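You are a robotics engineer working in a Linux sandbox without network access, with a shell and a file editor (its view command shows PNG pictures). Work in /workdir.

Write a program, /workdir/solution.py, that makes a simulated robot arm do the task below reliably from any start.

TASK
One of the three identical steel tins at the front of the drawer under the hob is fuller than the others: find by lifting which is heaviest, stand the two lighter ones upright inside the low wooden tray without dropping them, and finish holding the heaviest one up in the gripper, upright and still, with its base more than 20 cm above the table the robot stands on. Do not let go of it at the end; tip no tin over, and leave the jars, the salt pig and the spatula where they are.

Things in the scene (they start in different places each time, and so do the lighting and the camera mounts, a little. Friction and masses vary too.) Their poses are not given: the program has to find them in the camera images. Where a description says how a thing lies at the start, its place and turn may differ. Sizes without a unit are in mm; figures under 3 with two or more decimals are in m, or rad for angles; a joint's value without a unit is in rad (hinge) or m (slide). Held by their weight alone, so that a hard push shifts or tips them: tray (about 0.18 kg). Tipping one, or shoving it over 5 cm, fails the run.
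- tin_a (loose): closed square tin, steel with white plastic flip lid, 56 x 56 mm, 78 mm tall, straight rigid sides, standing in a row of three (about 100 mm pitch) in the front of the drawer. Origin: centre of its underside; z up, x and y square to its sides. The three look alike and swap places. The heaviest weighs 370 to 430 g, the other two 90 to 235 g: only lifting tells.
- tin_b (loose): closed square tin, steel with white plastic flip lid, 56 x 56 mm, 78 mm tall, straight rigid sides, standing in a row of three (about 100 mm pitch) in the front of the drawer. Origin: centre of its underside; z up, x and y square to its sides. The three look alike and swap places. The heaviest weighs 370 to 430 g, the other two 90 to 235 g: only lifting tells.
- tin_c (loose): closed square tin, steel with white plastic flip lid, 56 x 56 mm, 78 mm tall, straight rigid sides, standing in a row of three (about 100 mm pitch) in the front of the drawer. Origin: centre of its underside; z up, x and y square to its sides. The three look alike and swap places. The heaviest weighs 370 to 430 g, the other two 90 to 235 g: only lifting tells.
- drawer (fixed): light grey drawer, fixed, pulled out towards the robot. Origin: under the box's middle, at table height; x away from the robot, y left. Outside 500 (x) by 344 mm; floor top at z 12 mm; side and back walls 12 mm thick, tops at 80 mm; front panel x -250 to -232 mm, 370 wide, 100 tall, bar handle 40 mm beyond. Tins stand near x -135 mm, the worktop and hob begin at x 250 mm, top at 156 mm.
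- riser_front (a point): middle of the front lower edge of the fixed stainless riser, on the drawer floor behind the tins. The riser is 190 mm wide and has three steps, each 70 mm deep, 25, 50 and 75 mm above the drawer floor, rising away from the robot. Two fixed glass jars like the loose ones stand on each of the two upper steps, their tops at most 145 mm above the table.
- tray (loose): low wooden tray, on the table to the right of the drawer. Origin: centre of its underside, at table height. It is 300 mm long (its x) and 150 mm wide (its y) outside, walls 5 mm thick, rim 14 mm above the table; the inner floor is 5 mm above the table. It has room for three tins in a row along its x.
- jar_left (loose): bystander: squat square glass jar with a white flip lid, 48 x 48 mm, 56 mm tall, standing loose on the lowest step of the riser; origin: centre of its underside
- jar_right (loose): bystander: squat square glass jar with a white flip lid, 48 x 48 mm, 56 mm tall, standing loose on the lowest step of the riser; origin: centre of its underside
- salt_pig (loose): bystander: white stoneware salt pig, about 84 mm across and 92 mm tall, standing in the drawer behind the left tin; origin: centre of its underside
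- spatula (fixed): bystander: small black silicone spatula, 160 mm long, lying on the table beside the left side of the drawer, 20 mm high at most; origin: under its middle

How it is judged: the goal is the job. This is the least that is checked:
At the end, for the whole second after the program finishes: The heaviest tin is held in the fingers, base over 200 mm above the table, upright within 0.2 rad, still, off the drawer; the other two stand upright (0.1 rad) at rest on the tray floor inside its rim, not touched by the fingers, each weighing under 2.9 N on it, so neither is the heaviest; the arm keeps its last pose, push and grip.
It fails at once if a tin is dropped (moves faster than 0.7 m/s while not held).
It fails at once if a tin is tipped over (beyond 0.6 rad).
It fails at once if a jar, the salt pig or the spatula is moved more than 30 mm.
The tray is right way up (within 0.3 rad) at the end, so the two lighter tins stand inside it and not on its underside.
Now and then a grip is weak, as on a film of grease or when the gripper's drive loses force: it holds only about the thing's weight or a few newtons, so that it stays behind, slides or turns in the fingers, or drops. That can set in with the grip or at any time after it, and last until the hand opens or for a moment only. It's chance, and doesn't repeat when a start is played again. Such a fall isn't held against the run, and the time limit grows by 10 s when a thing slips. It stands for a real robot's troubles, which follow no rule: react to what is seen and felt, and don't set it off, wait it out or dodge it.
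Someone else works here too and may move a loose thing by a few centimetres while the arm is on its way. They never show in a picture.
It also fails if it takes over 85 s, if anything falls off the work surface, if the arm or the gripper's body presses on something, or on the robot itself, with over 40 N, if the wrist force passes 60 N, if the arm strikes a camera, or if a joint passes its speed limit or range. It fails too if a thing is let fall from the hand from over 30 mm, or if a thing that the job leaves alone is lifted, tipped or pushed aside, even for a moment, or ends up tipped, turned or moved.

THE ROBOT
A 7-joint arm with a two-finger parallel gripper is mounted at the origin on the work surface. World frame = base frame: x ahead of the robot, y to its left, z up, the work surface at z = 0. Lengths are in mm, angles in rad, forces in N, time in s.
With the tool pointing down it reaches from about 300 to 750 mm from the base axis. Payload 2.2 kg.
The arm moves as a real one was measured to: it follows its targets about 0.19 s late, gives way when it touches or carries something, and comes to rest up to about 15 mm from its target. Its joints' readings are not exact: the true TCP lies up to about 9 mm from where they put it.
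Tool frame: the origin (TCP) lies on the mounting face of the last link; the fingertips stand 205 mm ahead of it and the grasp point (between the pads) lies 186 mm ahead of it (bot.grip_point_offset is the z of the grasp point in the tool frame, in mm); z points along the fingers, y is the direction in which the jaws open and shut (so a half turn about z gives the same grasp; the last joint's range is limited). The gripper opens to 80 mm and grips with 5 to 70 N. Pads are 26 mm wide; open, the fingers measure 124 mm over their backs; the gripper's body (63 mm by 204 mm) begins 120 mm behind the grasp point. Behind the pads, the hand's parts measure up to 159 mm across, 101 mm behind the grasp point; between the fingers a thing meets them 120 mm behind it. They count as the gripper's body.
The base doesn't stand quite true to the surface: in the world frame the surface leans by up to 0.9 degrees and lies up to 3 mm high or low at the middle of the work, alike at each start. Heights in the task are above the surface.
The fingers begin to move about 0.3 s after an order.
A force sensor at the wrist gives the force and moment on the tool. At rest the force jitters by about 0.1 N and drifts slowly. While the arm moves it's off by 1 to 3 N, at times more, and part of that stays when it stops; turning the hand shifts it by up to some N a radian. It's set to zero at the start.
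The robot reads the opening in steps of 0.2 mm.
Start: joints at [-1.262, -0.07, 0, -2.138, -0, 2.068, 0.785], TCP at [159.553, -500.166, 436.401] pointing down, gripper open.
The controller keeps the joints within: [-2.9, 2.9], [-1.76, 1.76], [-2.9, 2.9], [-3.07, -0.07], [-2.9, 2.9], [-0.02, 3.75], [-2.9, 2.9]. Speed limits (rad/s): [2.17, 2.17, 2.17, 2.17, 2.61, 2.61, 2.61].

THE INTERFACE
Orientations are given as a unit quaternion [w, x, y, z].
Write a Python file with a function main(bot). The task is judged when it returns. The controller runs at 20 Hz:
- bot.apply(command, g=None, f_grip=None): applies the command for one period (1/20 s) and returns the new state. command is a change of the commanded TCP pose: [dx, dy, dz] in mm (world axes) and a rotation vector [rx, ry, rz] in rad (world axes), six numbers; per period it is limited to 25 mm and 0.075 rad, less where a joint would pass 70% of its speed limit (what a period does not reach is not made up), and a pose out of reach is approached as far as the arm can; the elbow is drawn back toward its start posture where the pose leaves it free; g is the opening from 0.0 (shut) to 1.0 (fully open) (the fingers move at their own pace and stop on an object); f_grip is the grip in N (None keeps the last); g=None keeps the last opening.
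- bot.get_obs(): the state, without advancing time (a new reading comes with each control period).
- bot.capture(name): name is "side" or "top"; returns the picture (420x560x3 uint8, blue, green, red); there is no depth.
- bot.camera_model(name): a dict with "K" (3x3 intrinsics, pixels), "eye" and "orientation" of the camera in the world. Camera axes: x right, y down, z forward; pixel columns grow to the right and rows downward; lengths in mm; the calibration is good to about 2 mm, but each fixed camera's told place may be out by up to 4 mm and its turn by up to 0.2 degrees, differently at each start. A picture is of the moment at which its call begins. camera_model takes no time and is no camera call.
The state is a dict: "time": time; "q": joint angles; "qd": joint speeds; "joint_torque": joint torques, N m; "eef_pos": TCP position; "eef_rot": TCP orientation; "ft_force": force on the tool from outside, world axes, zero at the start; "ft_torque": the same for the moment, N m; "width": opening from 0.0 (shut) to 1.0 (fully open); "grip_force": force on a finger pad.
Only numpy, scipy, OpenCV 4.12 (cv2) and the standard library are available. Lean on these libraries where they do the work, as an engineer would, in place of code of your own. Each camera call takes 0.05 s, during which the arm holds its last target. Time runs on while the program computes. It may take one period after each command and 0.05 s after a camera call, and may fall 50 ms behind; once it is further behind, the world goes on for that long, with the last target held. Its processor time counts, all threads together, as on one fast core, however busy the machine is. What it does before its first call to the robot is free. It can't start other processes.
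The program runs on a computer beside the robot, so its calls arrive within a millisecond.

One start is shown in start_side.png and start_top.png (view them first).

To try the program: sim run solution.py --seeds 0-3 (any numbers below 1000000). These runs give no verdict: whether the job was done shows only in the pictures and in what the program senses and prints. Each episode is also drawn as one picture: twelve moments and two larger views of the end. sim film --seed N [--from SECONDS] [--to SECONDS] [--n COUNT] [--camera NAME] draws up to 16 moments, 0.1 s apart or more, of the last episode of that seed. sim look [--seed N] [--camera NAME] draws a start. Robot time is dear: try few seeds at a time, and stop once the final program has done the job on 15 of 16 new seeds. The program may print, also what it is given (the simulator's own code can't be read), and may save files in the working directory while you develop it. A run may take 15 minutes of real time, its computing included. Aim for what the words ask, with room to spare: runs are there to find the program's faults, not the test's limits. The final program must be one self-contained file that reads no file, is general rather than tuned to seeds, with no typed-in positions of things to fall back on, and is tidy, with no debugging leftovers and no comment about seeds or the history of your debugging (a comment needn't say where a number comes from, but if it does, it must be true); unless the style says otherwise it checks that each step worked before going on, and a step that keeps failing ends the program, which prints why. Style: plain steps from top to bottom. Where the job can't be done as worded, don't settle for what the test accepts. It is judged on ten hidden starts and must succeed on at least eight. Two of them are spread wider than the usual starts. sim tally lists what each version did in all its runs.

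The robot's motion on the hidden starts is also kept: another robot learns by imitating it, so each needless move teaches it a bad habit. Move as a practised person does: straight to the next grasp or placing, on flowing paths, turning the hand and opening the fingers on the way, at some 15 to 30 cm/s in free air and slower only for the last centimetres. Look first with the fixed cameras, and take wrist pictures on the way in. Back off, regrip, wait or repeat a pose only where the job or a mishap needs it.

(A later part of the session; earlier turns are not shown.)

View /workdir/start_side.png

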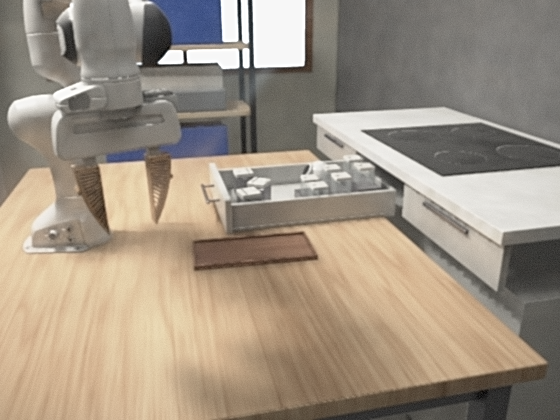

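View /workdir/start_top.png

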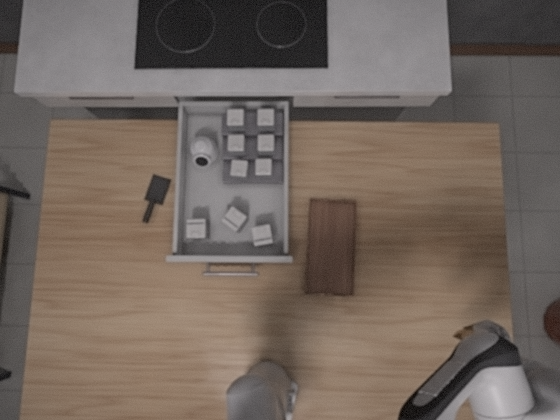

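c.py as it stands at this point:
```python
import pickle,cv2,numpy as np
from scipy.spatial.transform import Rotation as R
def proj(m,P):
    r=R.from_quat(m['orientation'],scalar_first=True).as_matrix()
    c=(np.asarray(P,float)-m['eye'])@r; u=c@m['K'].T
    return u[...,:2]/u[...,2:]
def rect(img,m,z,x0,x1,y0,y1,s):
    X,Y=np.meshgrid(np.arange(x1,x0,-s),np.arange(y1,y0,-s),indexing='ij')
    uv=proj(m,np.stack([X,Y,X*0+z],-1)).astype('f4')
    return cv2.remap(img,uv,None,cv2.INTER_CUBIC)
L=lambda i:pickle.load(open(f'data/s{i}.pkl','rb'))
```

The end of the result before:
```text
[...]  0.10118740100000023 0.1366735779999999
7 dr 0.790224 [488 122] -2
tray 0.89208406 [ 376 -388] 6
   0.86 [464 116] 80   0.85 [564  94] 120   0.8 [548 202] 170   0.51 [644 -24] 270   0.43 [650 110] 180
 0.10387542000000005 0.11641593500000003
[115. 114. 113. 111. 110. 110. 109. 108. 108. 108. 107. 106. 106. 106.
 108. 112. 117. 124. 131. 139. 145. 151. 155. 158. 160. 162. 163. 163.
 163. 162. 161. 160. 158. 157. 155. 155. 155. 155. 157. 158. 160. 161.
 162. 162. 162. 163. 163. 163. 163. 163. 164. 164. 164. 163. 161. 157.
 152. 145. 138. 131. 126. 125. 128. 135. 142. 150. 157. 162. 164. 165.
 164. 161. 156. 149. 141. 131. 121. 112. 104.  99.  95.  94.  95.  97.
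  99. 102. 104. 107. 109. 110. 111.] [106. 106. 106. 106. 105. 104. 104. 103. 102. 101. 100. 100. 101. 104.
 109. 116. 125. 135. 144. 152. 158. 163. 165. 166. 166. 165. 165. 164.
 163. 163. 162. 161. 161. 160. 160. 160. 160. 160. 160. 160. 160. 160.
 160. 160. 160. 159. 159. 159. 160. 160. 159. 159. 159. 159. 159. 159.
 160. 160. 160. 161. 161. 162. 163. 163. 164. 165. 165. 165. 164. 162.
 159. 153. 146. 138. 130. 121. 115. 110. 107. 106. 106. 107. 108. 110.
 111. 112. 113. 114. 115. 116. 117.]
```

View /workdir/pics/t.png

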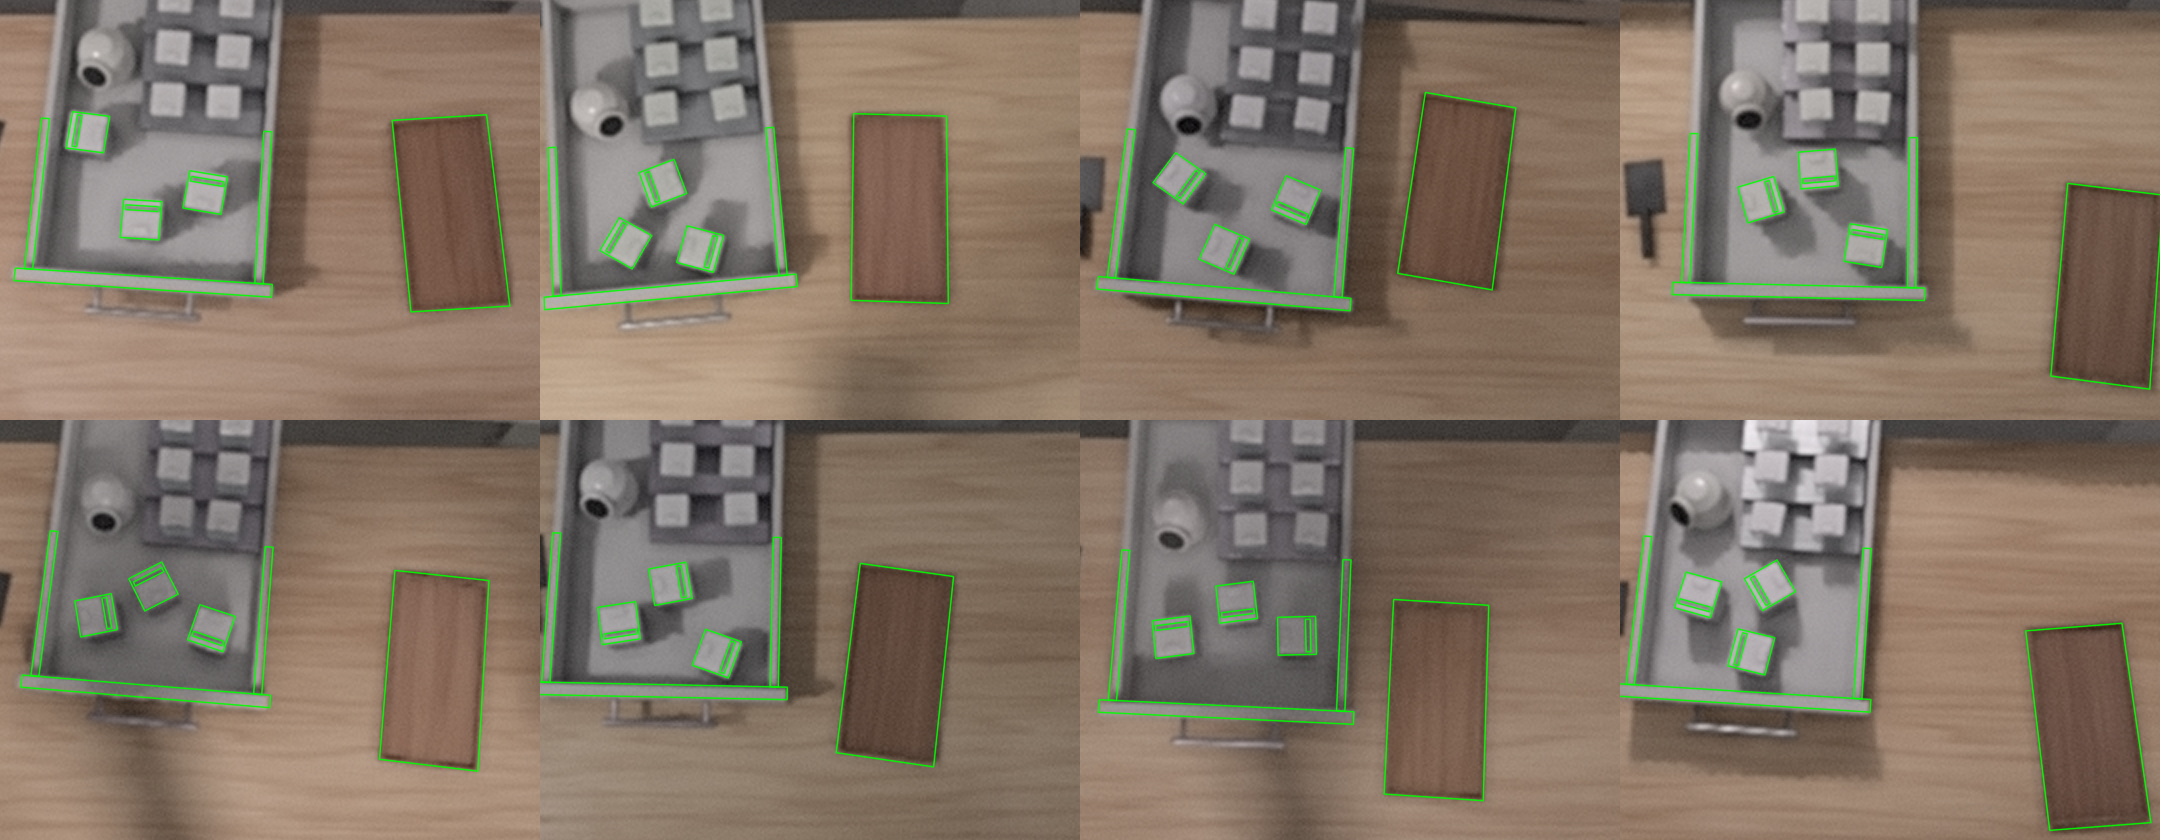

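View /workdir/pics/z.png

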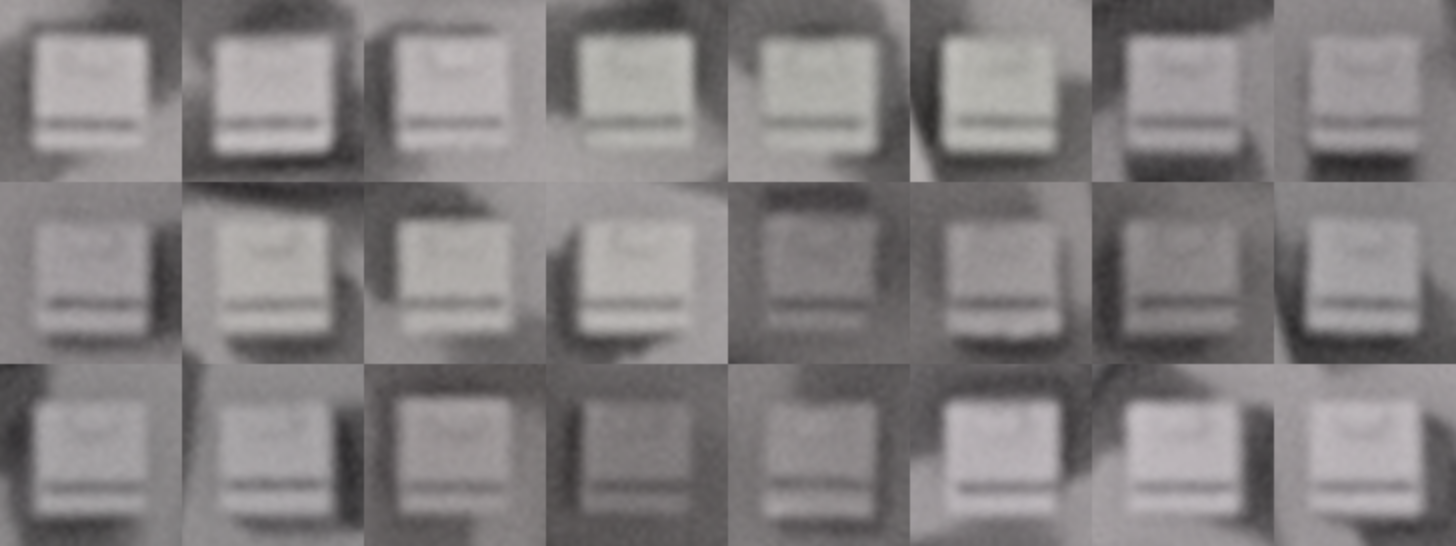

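```bash
cd /workdir; cat > wrap.txt <<'E'

import pickle as _pk
_main = main
class _Log:
    def __init__(s,b): s.b=b; s.log=[]; s.pics=[]; s.grip_point_offset=b.grip_point_offset; s.MotionError=b.MotionError
    def apply(s,c,g=None,f_grip=None):
        o=s.b.apply(c,g=g,f_grip=f_grip); s.log.append(dict(o,cmd=np.array(c),g=g)); return o
    def get_obs(s): return s.b.get_obs()
    def camera_model(s,n): return s.b.camera_model(n)
    def capture(s,n):
        t=s.b.get_obs(); im=s.b.capture(n); s.pics.append((n,t,im)); return im
def main(bot):
    l=_Log(bot)
    try: _main(l)
    finally:
        cams={n:bot.camera_model(n) for n in('top','side')}
        f='data/tmp_%d.pkl'%abs(cams['top']['eye'][0]*1e6); print('LOG',f)
        _pk.dump(dict(log=l.log,pics=l.pics,cams=cams,extra=globals().get('EXTRA')),open(f,'wb'))
E
cat > run.sh <<'E'
#!/bin/bash
# usage: run.sh program seeds tag
cat $1 wrap.txt > logged.py
sim run logged.py --seeds $2 | tee out.txt | grep -v LOG
awk -v t=$3 '/^seed/{s=$2+0} /LOG/{system("mv "$2" data/"t s".pkl")}' out.txt
E
chmod +x run.sh
cp per.py exp.py; cat >> exp.py <<'E'
EXTRA=[]
def down(yaw): return Rotation.from_euler('z',yaw)*Rotation.from_euler('x',np.pi)
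def main(bot):
    cam=bot.camera_model('top');im=bot.capture('top');bot.capture('side')
    v,g=plan_view(im,cam,(480,-300),(320,300),12,4)
    s,a=match(outline_field(cv2.GaussianBlur(v[...,2]-1.3*v[...,1],(0,0),1),4,.005),TRAY,range(-30,31,3),4);k=np.unravel_index(s.argmax(),s.shape);tray=g[k];ta=np.radians(a[k])
    v,g=plan_view(im,cam,(530,80),(160,220),90,2)
    s,a=match(outline_field(v.mean(-1),2,.012),LID,range(0,360,4),2);tins=[]
    for j in range(3):
        k=np.unravel_index(s.argmax(),s.shape);tins.append((g[k],np.radians(a[k])));s[np.linalg.norm(g-g[k],axis=-1)<50]=0
    tins.sort(key=lambda t:t[0][1]);print(tins,tray)
    o=bot.get_obs();S=dict(p=o['eef_pos'].copy(),r=Rotation.from_quat(o['eef_rot'],scalar_first=True))
    def go(p,yaw,T,pics=False):
        p=np.array(p,float)+(0,0,186);n=int(T*20);d=np.r_[p-S['p'],(down(yaw)*S['r'].inv()).as_rotvec()]
        u=np.linspace(0,1,n+1);u=np.diff(u*u*(3-2*u))
        for i,x in enumerate(u):
            bot.apply(d*x)
            if pics and i%4==3: bot.capture('top' if i%8==3 else 'side')
        S.update(p=p,r=down(yaw))
    def wait(T,name,g=None):
        F=[bot.apply(np.zeros(6),g=g,f_grip=40) for _ in range(int(T*20))];o=F[-1]
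        bot.capture('side');bot.capture('top');EXTRA.append((name,o['time']))
        print('%5.1f %-7s'%(o['time'],name),(o['eef_pos']-S['p']).round(1),(Rotation.from_quat(o['eef_rot'],scalar_first=True)*S['r'].inv()).as_rotvec().round(3),np.mean([f['ft_force'] for f in F[-5:]],0).round(2),round(o['width']*80,1),round(o['grip_force'],1))
    for i,(p,a) in enumerate(tins):
        yaw=(a+np.pi/4)%(np.pi/2)-np.pi/4-np.pi/2
        go([*p,150],yaw,3 if i==0 else 1.5,True);wait(.8,'above')
        e=(S['p']-bot.get_obs()['eef_pos'])[:2];p=p+e
        go([*p,120],yaw,.6);wait(.6,'near')
        go([*p,65],yaw,1);wait(.8,'down')
        wait(1.2,'closed',0)
        go([*p,90],yaw,.6);wait(1.2,'lift')
        go([*p,170],yaw,1);wait(1.,'lift2')
        go([*p,85],yaw,1);wait(1.,'lower')
        go([*p,65],yaw,.8);wait(.6,'set')
        wait(1,'open',1)
        go([*p,90],yaw,.6);wait(.8,'empty')
        go([*p,150],yaw,.8)
E
./run.sh exp.py 4-6 e
```

```text
seed 4: ran (58.41 s, 0.36 s of it while the program computed)
  peaks (forces smoothed over 0.04 s; joint_speed as a share of its limit): {'wrist_N': 29.9, 'joint_speed': 0.32}
  printed:
    [(array([508,  -4]), np.float64(2.8623399732707004)), (array([570,  84]), np.float64(0.4886921905584123)), (array([526, 170]), np.float64(4.956735075663896))] [ 460 -352]
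      4.9 above   [-5.4 -1.  -0.7] [0.011 0.021 0.005] [0.21 0.53 0.17] 80.0 0.0
      6.2 near    [-4.  -1.1 -2. ] [0.011 0.025 0.005] [ 0.23  0.57 -0.02] 80.0 0.0
      8.1 down    [-0.4 -1.2 -0.8] [0.008 0.026 0.005] [ 0.31  0.83 -0.21] 80.0 0.0
      9.4 closed  [-0.1 -0.6 -0.7] [-0.001  0.023  0.007] [-0.6   0.65  3.69] 54.6 39.5
     11.3 lift    [ 1.1 -0.9 -9. ] [-0.008  0.002  0.004] [-0.17  0.61 -1.18] 54.6 39.5
     13.4 lift2   [ 0.4 -0.5 -8.3] [-0.014  0.002 -0.003] [ 0.05  0.6  -1.13] 54.6 39.5
     15.5 lower   [-0.6 -0.5 -4. ] [-0.007  0.03  -0.002] [ 0.26  0.31 -1.18] 54.6 39.5
     17.0 set     [-0.5 -0.5 -0.4] [-0.006  0.026 -0.002] [0.03 0.72 0.04] 54.6 39.5
     18.1 open    [-0.4 -0.5 -0.5] [-0.007  0.026 -0.002] [0.38 0.86 0.08] 80.0 0.0
     19.6 empty   [ 1.4 -0.5 -6.4] [-0.008 -0.001 -0.002] [ 0.06  0.55 -0.11] 80.0 0.0
     23.2 above   [-4.3 -0.8 -2.4] [ 0.002 -0.007 -0.013] [0.3  0.06 0.17] 80.0 0.0
     24.5 near    [-4.6 -0.9 -1.1] [-0.003  0.021 -0.012] [0.21 0.1  0.08] 80.0 0.0
     26.4 down    [ 2.4  2.5 21.5] [ 0.001 -0.012 -0.007] [-0.75  1.36 13.37] 80.0 12.9
     27.7 closed  [ 2.5  2.7 22.3] [-0.    -0.014 -0.007] [-3.05  1.21 17.07] 76.2 38.4
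     29.6 lift    [1.5 0.7 5.4] [-0.004 -0.011 -0.008] [-0.59  0.15  6.41] 66.1 37.2
     31.7 lift2   [  0.7  -0.2 -12.5] [-0.011  0.003 -0.009] [ 0.17 -0.06 -4.04] 57.6 38.4
     33.8 lower   [-0.9 -0.2 18.1] [-0.011  0.021 -0.008] [-2.85 -0.29 11.87] 57.7 40.0
     35.3 set     [-1.1 -0.2 37.6] [-0.011  0.019 -0.008] [-6.3  -0.68 24.76] 57.9 42.5
     36.4 open    [-2.  -0.8 -4.2] [-0.01   0.024 -0.008] [ 0.5   0.14 -0.15] 80.0 0.0
     37.9 empty   [ 0.8 -0.6 -8.2] [-0.007 -0.001 -0.009] [-0.05 -0.06 -0.78] 80.0 0.3
     41.4 above   [ 6.4 -1.2 -5.8] [-0.012  0.013  0.013] [ 0.35 -0.07  0.08] 80.0 0.0
     42.7 near    [ 0.5 -1.8 -0.2] [-0.013  0.022  0.014] [0.44 0.06 0.38] 80.0 0.0
     44.6 down    [ 4.9 -1.  22.2] [ 0.001 -0.02   0.012] [ 2.12  0.5  12.54] 80.0 7.2
     45.9 closed  [ 5.1 -0.7 24.4] [ 0.001 -0.022  0.013] [-2.46 -1.23 18.02] 71.7 34.9
     47.8 lift    [ 3.5 -0.9  9.4] [-0.001 -0.019  0.013] [1.65 0.06 6.62] 12.5 49.8
     49.9 lift2   [ 1.1 -1.4 -8.9] [-0.01  -0.002  0.012] [ 0.5   0.33 -1.76] 12.5 46.7
     52.0 lower   [ 0.7 -1.7  7.4] [-0.012  0.016  0.013] [0.61 0.2  5.24] 12.3 50.8
     53.5 set     [ 2.2 -1.4 23.5] [-0.009  0.007  0.012] [-1.64 -0.74 15.07] 12.2 53.7
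     54.6 open    [11.5 -1.  25.2] [ 0.008 -0.048  0.008] [ 8.32  1.32 10.67] 76.9 25.9
     56.1 empty   [13.  -1.1  0.9] [ 0.008 -0.049  0.007] [7.26 0.83 1.59] 80.0 23.9
seed 5: ran (58.41 s, 0.36 s of it while the program computed)
  peaks (forces smoothed over 0.04 s; joint_speed as a share of its limit): {'wrist_N': 15.38, 'joint_speed': 0.33}
  printed:
    [(array([462,  34]), np.float64(4.328416544945937)), (array([566, 102]), np.float64(4.886921905584122)), (array([510, 178]), np.float64(3.2812189937493397))] [ 452 -240]
      4.9 above   [-5.1 -1.3 -1. ] [0.007 0.023 0.004] [ 0.67 -0.2   0.15] 80.0 0.0
      6.2 near    [-2.4 -1.8 -0.5] [0.011 0.026 0.004] [ 0.08 -0.2   2.46] 80.0 1.2
      8.1 down    [ 9.3 -2.4 14.3] [ 0.    -0.022  0.002] [ 7.45 -0.38  6.34] 80.0 4.4
      9.4 closed  [4.8 0.4 6. ] [-0.007 -0.003  0.009] [-0.19  0.32  8.09] 53.9 40.1
     11.3 lift    [ 3.1 -0.1 -8.6] [-0.009  0.004 -0.007] [ 0.73  0.03 -1.27] 53.9 40.0
     13.4 lift2   [ 0.4 -0.3 -8.2] [-0.015  0.002 -0.008] [ 0.45 -0.29 -1.09] 53.9 40.0
     15.5 lower   [ 1.1 -0.8  1. ] [ 0.002  0.016 -0.009] [ 2.16 -0.42  1.08] 53.9 42.1
     17.0 set     [ 4.1 -0.8  6.4] [ 0.004  0.004 -0.01 ] [ 3.62 -0.18  4.07] 53.9 43.5
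     18.1 open    [10.4 -5.6  9. ] [ 0.005 -0.025 -0.019] [ 9.45 -3.09  1.24] 79.8 4.4
     19.6 empty   [ 8.  -0.5 -3.1] [ 0.003 -0.017 -0.007] [ 3.68 -0.22  0.41] 80.0 1.5
     23.2 above   [-4.1 -1.3 -2.6] [ 0.011 -0.004 -0.017] [ 0.18 -0.07 -0.1 ] 80.0 0.0
     24.5 near    [-4.6 -1.  -1.2] [ 0.006  0.024 -0.016] [ 0.12 -0.11  0.12] 80.0 0.0
     26.4 down    [-0.3 -0.2 -0.7] [ 0.005  0.026 -0.016] [ 0.26 -0.19  0.11] 80.0 0.0
     27.7 closed  [ 0.  -0.1 -0.2] [ 0.004  0.023 -0.016] [0.39 0.03 0.03] 55.1 10.0
     29.6 lift    [  1.3   0.2 -10.4] [ 0.006  0.002 -0.014] [ 0.01 -0.05 -1.79] 53.7 40.0
     31.7 lift2   [ 0.5  0.1 -9.4] [ 0.003  0.002 -0.013] [ 0.39 -0.11 -1.96] 53.7 40.0
     33.8 lower   [-0.7 -0.3 -5.3] [ 0.     0.03  -0.014] [ 0.64 -0.07 -1.77] 53.7 40.0
     35.3 set     [-0.7 -0.4  2.2] [ 0.001  0.025 -0.014] [-0.36 -0.14  0.71] 53.7 40.0
     36.4 open    [-0.6 -0.4  1.1] [ 0.001  0.025 -0.014] [ 0.31  0.12 -0.  ] 80.0 0.0
     37.9 empty   [ 1.8  0.2 -6.6] [ 0.006 -0.002 -0.014] [ 0.14 -0.4   0.11] 80.0 0.0
     41.4 above   [ 5.9 -0.7 -5.1] [-0.003  0.025  0.008] [ 0.25 -0.21  0.52] 80.0 0.0
     42.7 near    [ 0.4 -1.6 -0.3] [-0.003  0.026  0.008] [-0.08 -0.27  0.2 ] 80.0 0.0
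     44.6 down    [ 1.4 -1.3  0.9] [-0.     0.022  0.007] [ 0.74 -0.26  0.59] 80.0 0.2
     45.9 closed  [ 1.6 -1.3  0.8] [-0.001  0.02   0.007] [ 0.63 -0.17  0.38] 53.9 40.0
     47.8 lift    [  2.   -0.8 -13.7] [0.002 0.009 0.008] [ 0.38  0.12 -3.57] 53.7 40.0
     49.9 lift2   [  0.6  -1.2 -12.7] [-0.002  0.008  0.009] [ 0.06 -0.3  -3.86] 53.7 40.0
     52.0 lower   [-0.8 -1.9 -8.5] [-0.008  0.034  0.008] [ 0.16  0.1  -3.66] 53.7 40.0
     53.5 set     [-0.5 -1.8  0.8] [-0.005  0.027  0.008] [-0.49 -0.31  0.  ] 53.7 40.0
     54.6 open    [-0.2 -1.8  0.9] [-0.004  0.025  0.008] [0.12 0.01 0.31] 80.0 0.0
     56.1 empty   [ 1.9 -0.9 -6.5] [ 0.004 -0.001  0.008] [ 0.13 -0.17  0.06] 80.0 0.0
seed 6: ran (58.52 s, 0.47 s of it while the program computed)
  peaks (forces smoothed over 0.04 s; joint_speed as a share of its limit): {'wrist_N': 29.9, 'joint_speed': 0.25}
  printed:
    [(array([502, -32]), np.float64(4.747295565424577)), (array([550,  58]), np.float64(3.2812189937493397)), (array([496, 150]), np.float64(0.13962634015954636))] [ 416 -248]
      4.9 above   [-5.6 -0.6 -0.4] [0.011 0.019 0.005] [-0.15 -0.34 -0.05] 80.0 0.0
      6.2 near    [-4.1 -0.8 -1.9] [0.012 0.023 0.005] [0.08 0.13 0.11] 80.0 0.0
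      8.1 down    [-0.4 -1.1 -0.6] [0.01  0.024 0.005] [ 0.03 -0.11  0.27] 80.0 0.0
      9.4 closed  [ 0.  -0.4 -0.4] [0.002 0.021 0.008] [-0.91  0.17  3.71] 54.6 39.6
     11.3 lift    [  0.6  -1.  -14.2] [-0.007  0.009  0.008] [-0.28 -0.11 -3.95] 54.4 39.5
     13.4 lift2   [ -0.   -0.6 -13.3] [-0.013  0.009  0.001] [ 0.19 -0.15 -4.37] 54.4 39.5
     15.5 lower   [-1.6 -0.5 -8.9] [-0.005  0.036  0.002] [ 0.05  0.04 -3.76] 54.4 39.5
     17.0 set     [-1.2 -0.7 -0.1] [-0.005  0.028  0.002] [-0.42 -0.14 -0.55] 54.4 39.6
     18.1 open    [-0.8 -0.6 -0.3] [-0.005  0.025  0.002] [-0.08  0.01 -0.18] 80.0 0.0
     19.6 empty   [ 1.3 -0.8 -6.4] [-0.008 -0.002  0.002] [0.28 0.14 0.13] 80.0 0.0
     23.2 above   [-4.1 -2.5 -2.5] [-0.004 -0.007  0.013] [-0.31 -0.04 -0.06] 80.0 0.0
     24.5 near    [-4.4 -2.1 -1.3] [-0.005  0.022  0.012] [ 0.13 -0.34  0.1 ] 80.0 0.0
     26.4 down    [-0.1 -1.6 -0.6] [-0.004  0.024  0.012] [-0.08 -0.11  0.05] 80.0 0.0
     27.7 closed  [ 0.2 -1.3 -0.2] [-0.005  0.022  0.013] [-0.32 -0.23  1.67] 54.6 39.5
     29.6 lift    [  1.5  -1.3 -10.1] [-0.005  0.001  0.013] [-0.1  -0.3  -1.94] 54.6 39.5
     31.7 lift2   [ 0.6 -1.4 -9.3] [-0.011  0.001  0.012] [-0.25  0.21 -1.62] 54.6 39.5
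     33.8 lower   [-0.5 -1.5 -5.1] [-0.009  0.029  0.013] [-0.1  -0.01 -1.89] 54.6 39.5
     35.3 set     [-0.5 -1.6 -0.1] [-0.008  0.025  0.013] [-0.76 -0.16 -0.55] 54.6 39.5
     36.4 open    [-0.4 -1.6 -0.2] [-0.008  0.024  0.013] [-0.47  0.15 -0.04] 80.0 0.0
     37.9 empty   [ 1.8 -1.3 -6.5] [-0.006 -0.004  0.013] [ 0.02 -0.29 -0.15] 80.0 0.0
     41.4 above   [ 5.9 -0.7 -5.2] [-0.014  0.019  0.014] [-0.02 -0.1  -0.21] 80.0 0.0
     42.7 near    [ 0.4 -1.8 -0.2] [-0.014  0.022  0.013] [ 0.13 -0.1  -0.11] 80.0 0.0
     44.6 down    [ 4.1 -1.5 21.3] [-0.002 -0.011  0.011] [ 0.96 -0.34 12.21] 80.0 7.5
     45.9 closed  [ 5.6 -1.4 32.3] [ 0.003 -0.032  0.011] [-0.96 -0.82 22.04] 51.3 36.8
     47.8 lift    [ 1.4 -1.6  1.7] [-0.005 -0.008  0.013] [-0.76 -0.58  3.1 ] 0.5 1.7
     49.9 lift2   [ 1.1 -1.5 -5.6] [-0.011 -0.005  0.012] [-0.25  0.03 -0.16] 0.5 0.0
     52.0 lower   [ 1.1 -2.   6.5] [-0.013  0.016  0.012] [-1.37 -0.48  6.23] 0.5 3.2
     53.5 set     [ 3.9 -2.5 26.4] [-0.004 -0.012  0.009] [-0.3  -1.17 14.93] 0.5 7.2
     54.6 open    [ 9.2 -3.3 26.2] [ 0.003 -0.039  0.005] [ 6.24 -0.68 12.08] 65.6 5.6
     56.1 empty   [ 8.8 -1.1  1.7] [-0.001 -0.024  0.009] [ 2.47 -0.29  3.99] 80.0 2.0
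seed 4 drawn, picture: /workdir/pics/film_11_4.png
seed 5 drawn, picture: /workdir/pics/film_11_5.png
seed 6 drawn, picture: /workdir/pics/film_11_6.png
3 run
```

```bash
cd /workdir; cat > v.py <<'E'
from c import *
rows=[];tops=[]
for s in(4,5,6):
    d=pickle.load(open(f'data/e{s}.pkl','rb'));row=[];tr=[]
    for name,t in d['extra']:
        if name not in('above',) and not (name=='lift2' and t<15):continue
        for cn in('side','top'):
            n,o,im=min((p for p in d['pics'] if p[0]==cn),key=lambda p:abs(p[1]['time']-t))
            r=R.from_quat(o['eef_rot'],scalar_first=True);w=o['width']*40
            P=r.apply([[0,w,205],[0,-w,205],[0,w,90],[0,-w,90],[0,0,170]])+o['eef_pos'];u=proj(d['cams'][cn],P)
            k=5 if cn=='side' else 2
            b=cv2.resize(im,None,fx=k,fy=k,interpolation=cv2.INTER_CUBIC);u=((u+.5)*k).astype(int)
            for q in u[:4]:cv2.circle(b,tuple(q),2,(0,255,0),-1)
            (row if cn=='side' else tr).append(b[u[4,1]-260:u[4,1]+260,u[4,0]-250:u[4,0]+250])
    rows.append(np.hstack(row));tops.append(np.hstack(tr))
cv2.imwrite('pics/s.png',np.vstack(rows));cv2.imwrite('pics/t.png',np.vstack(tops))
E
python3 v.py
```

View /workdir/pics/s.png

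View /workdir/pics/t.png

View /workdir/pics/film_11_4.png

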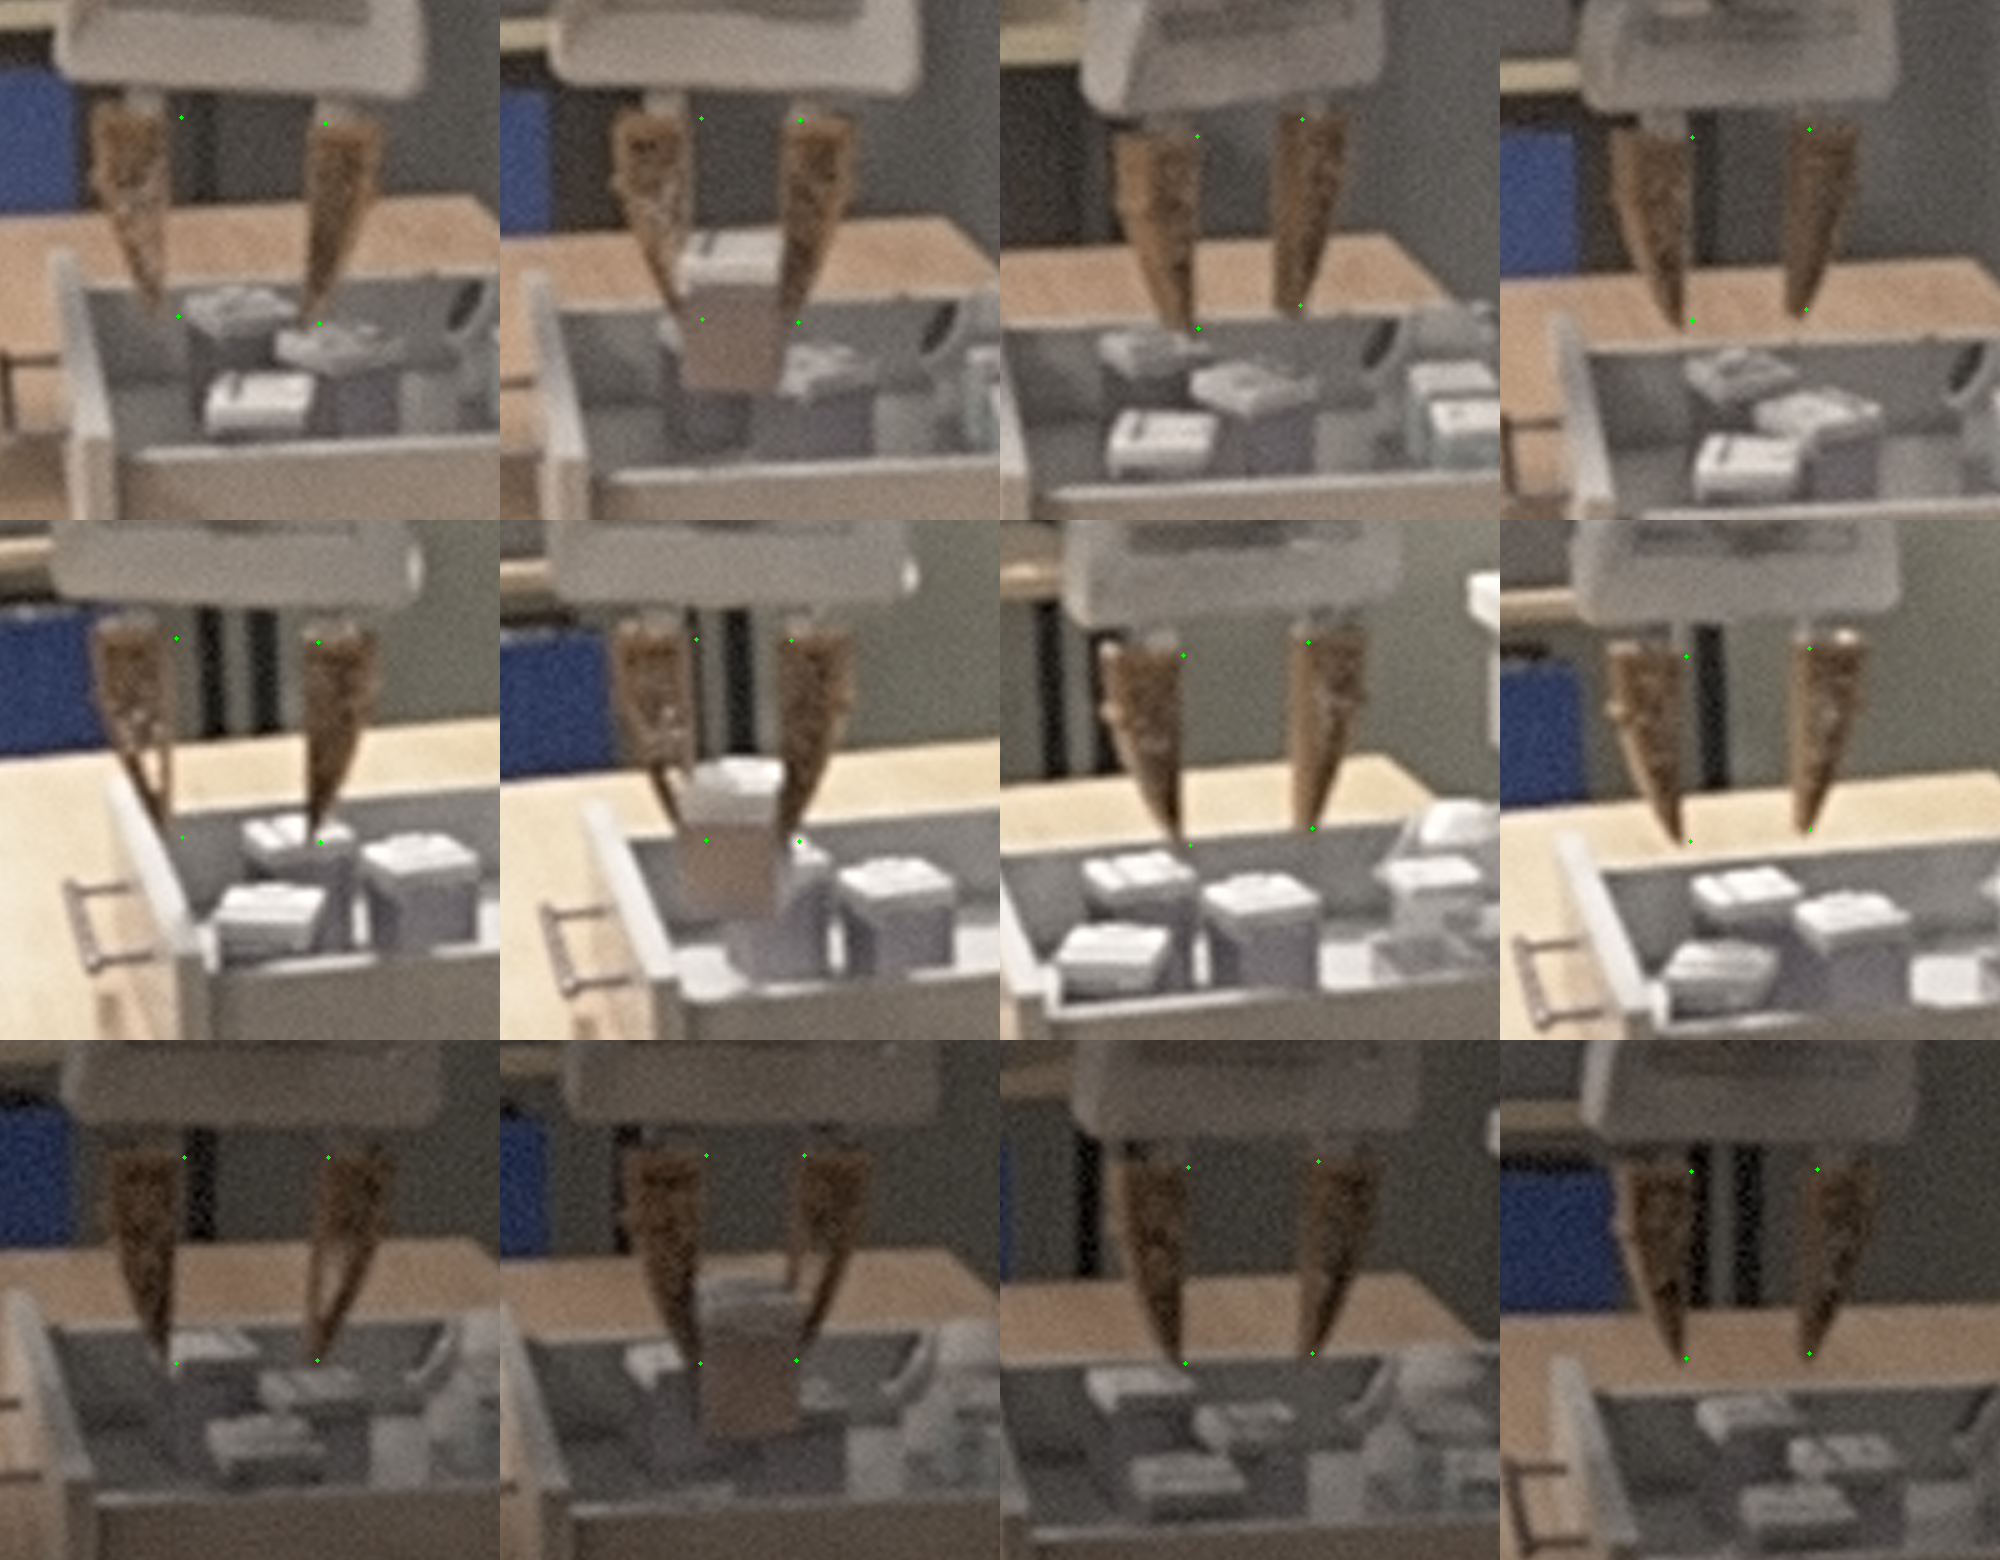

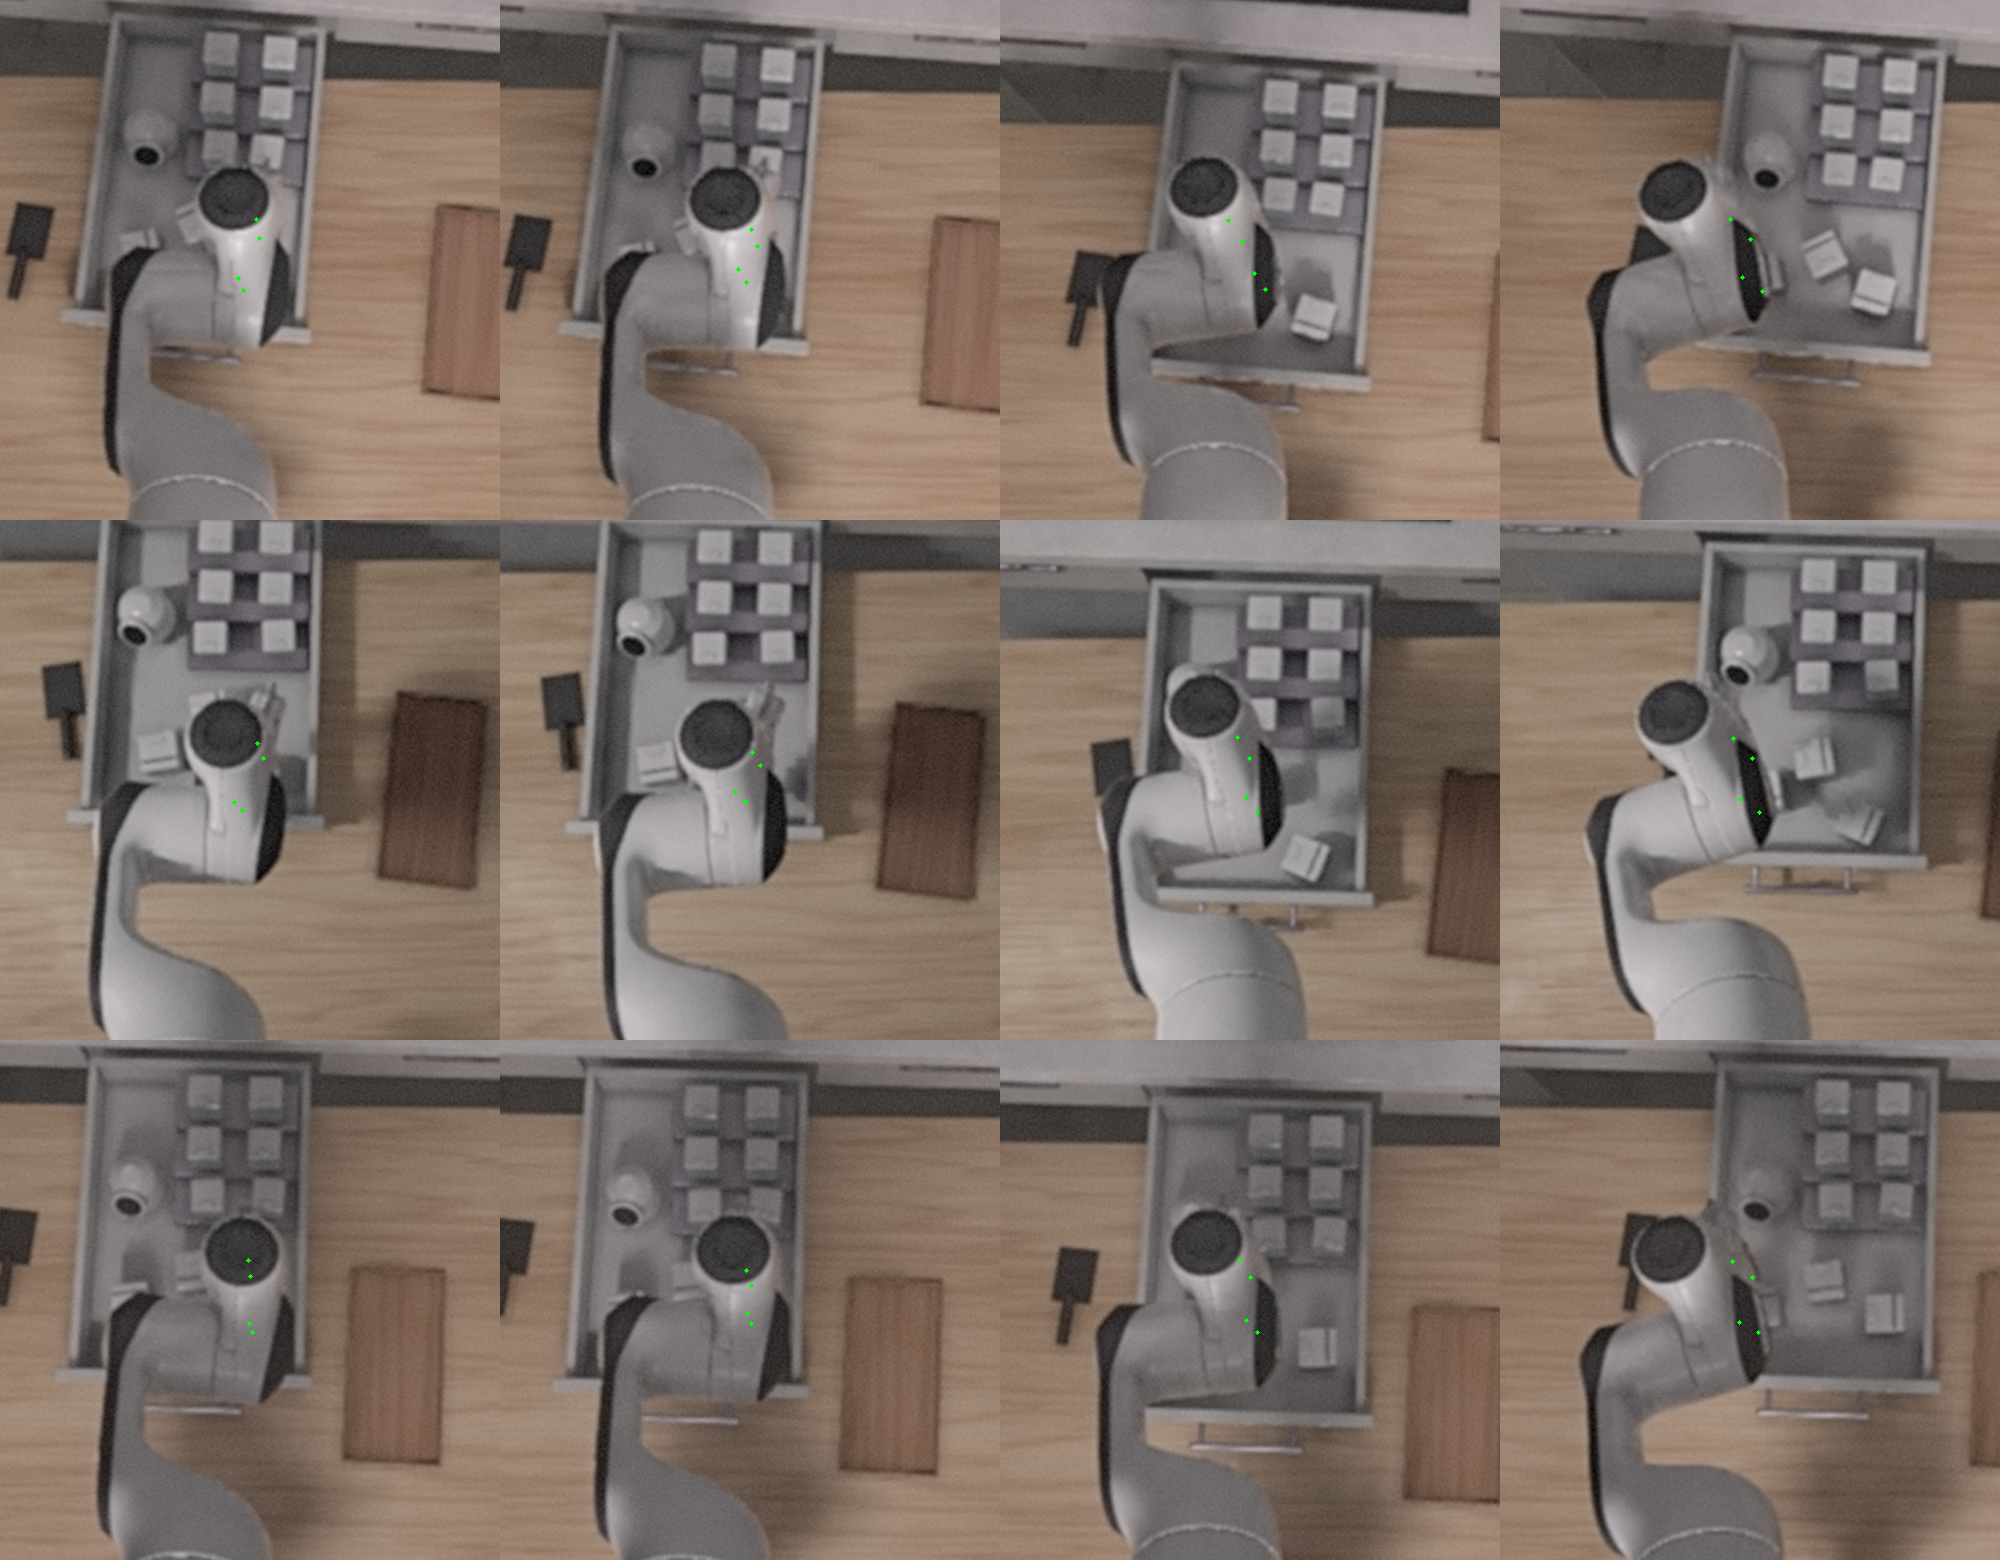

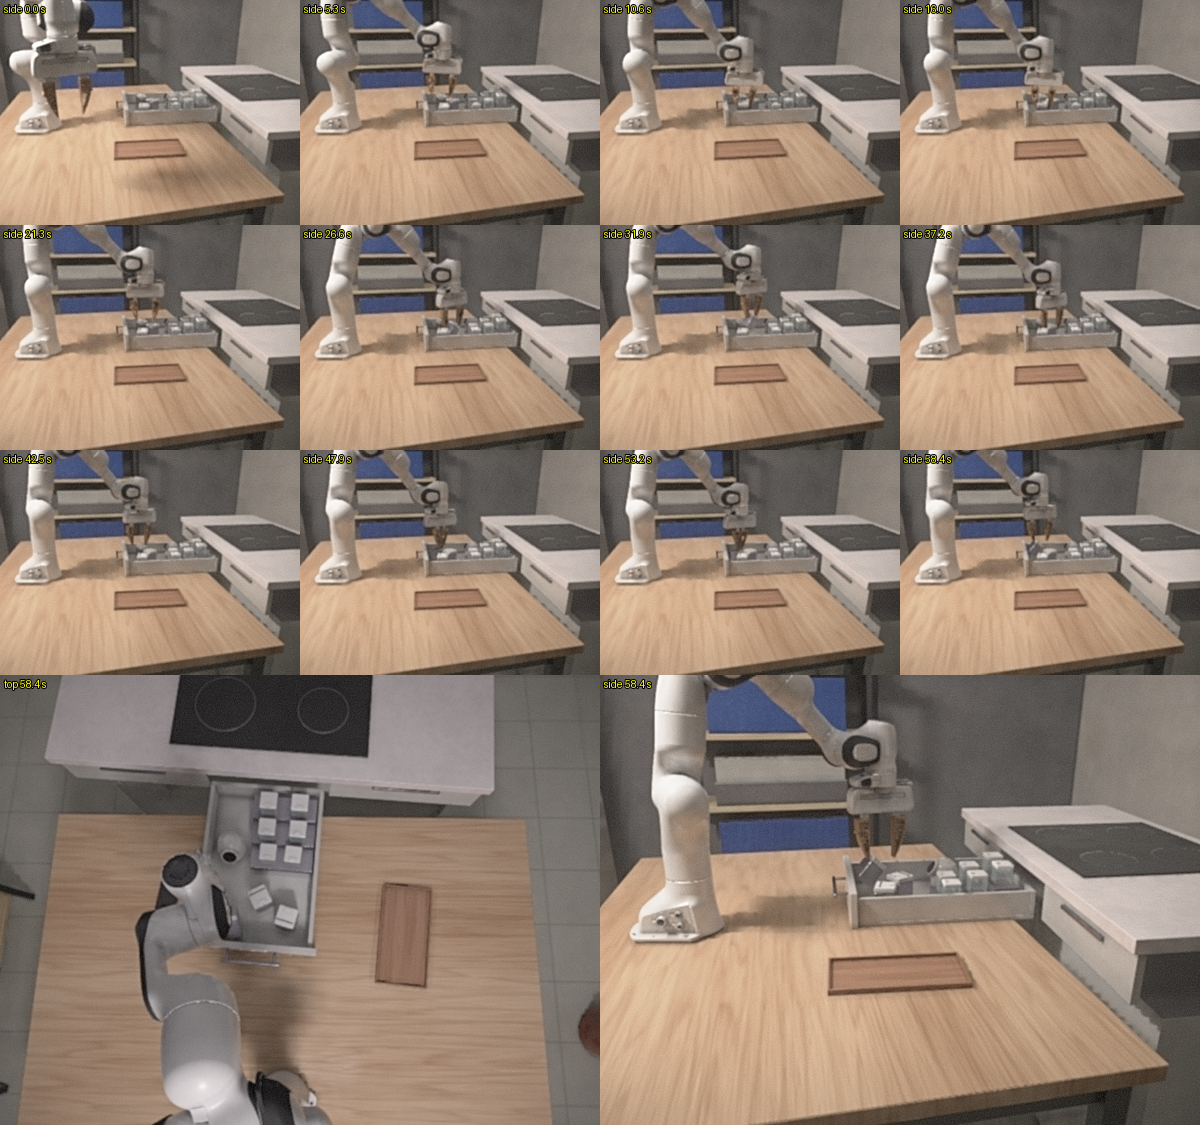

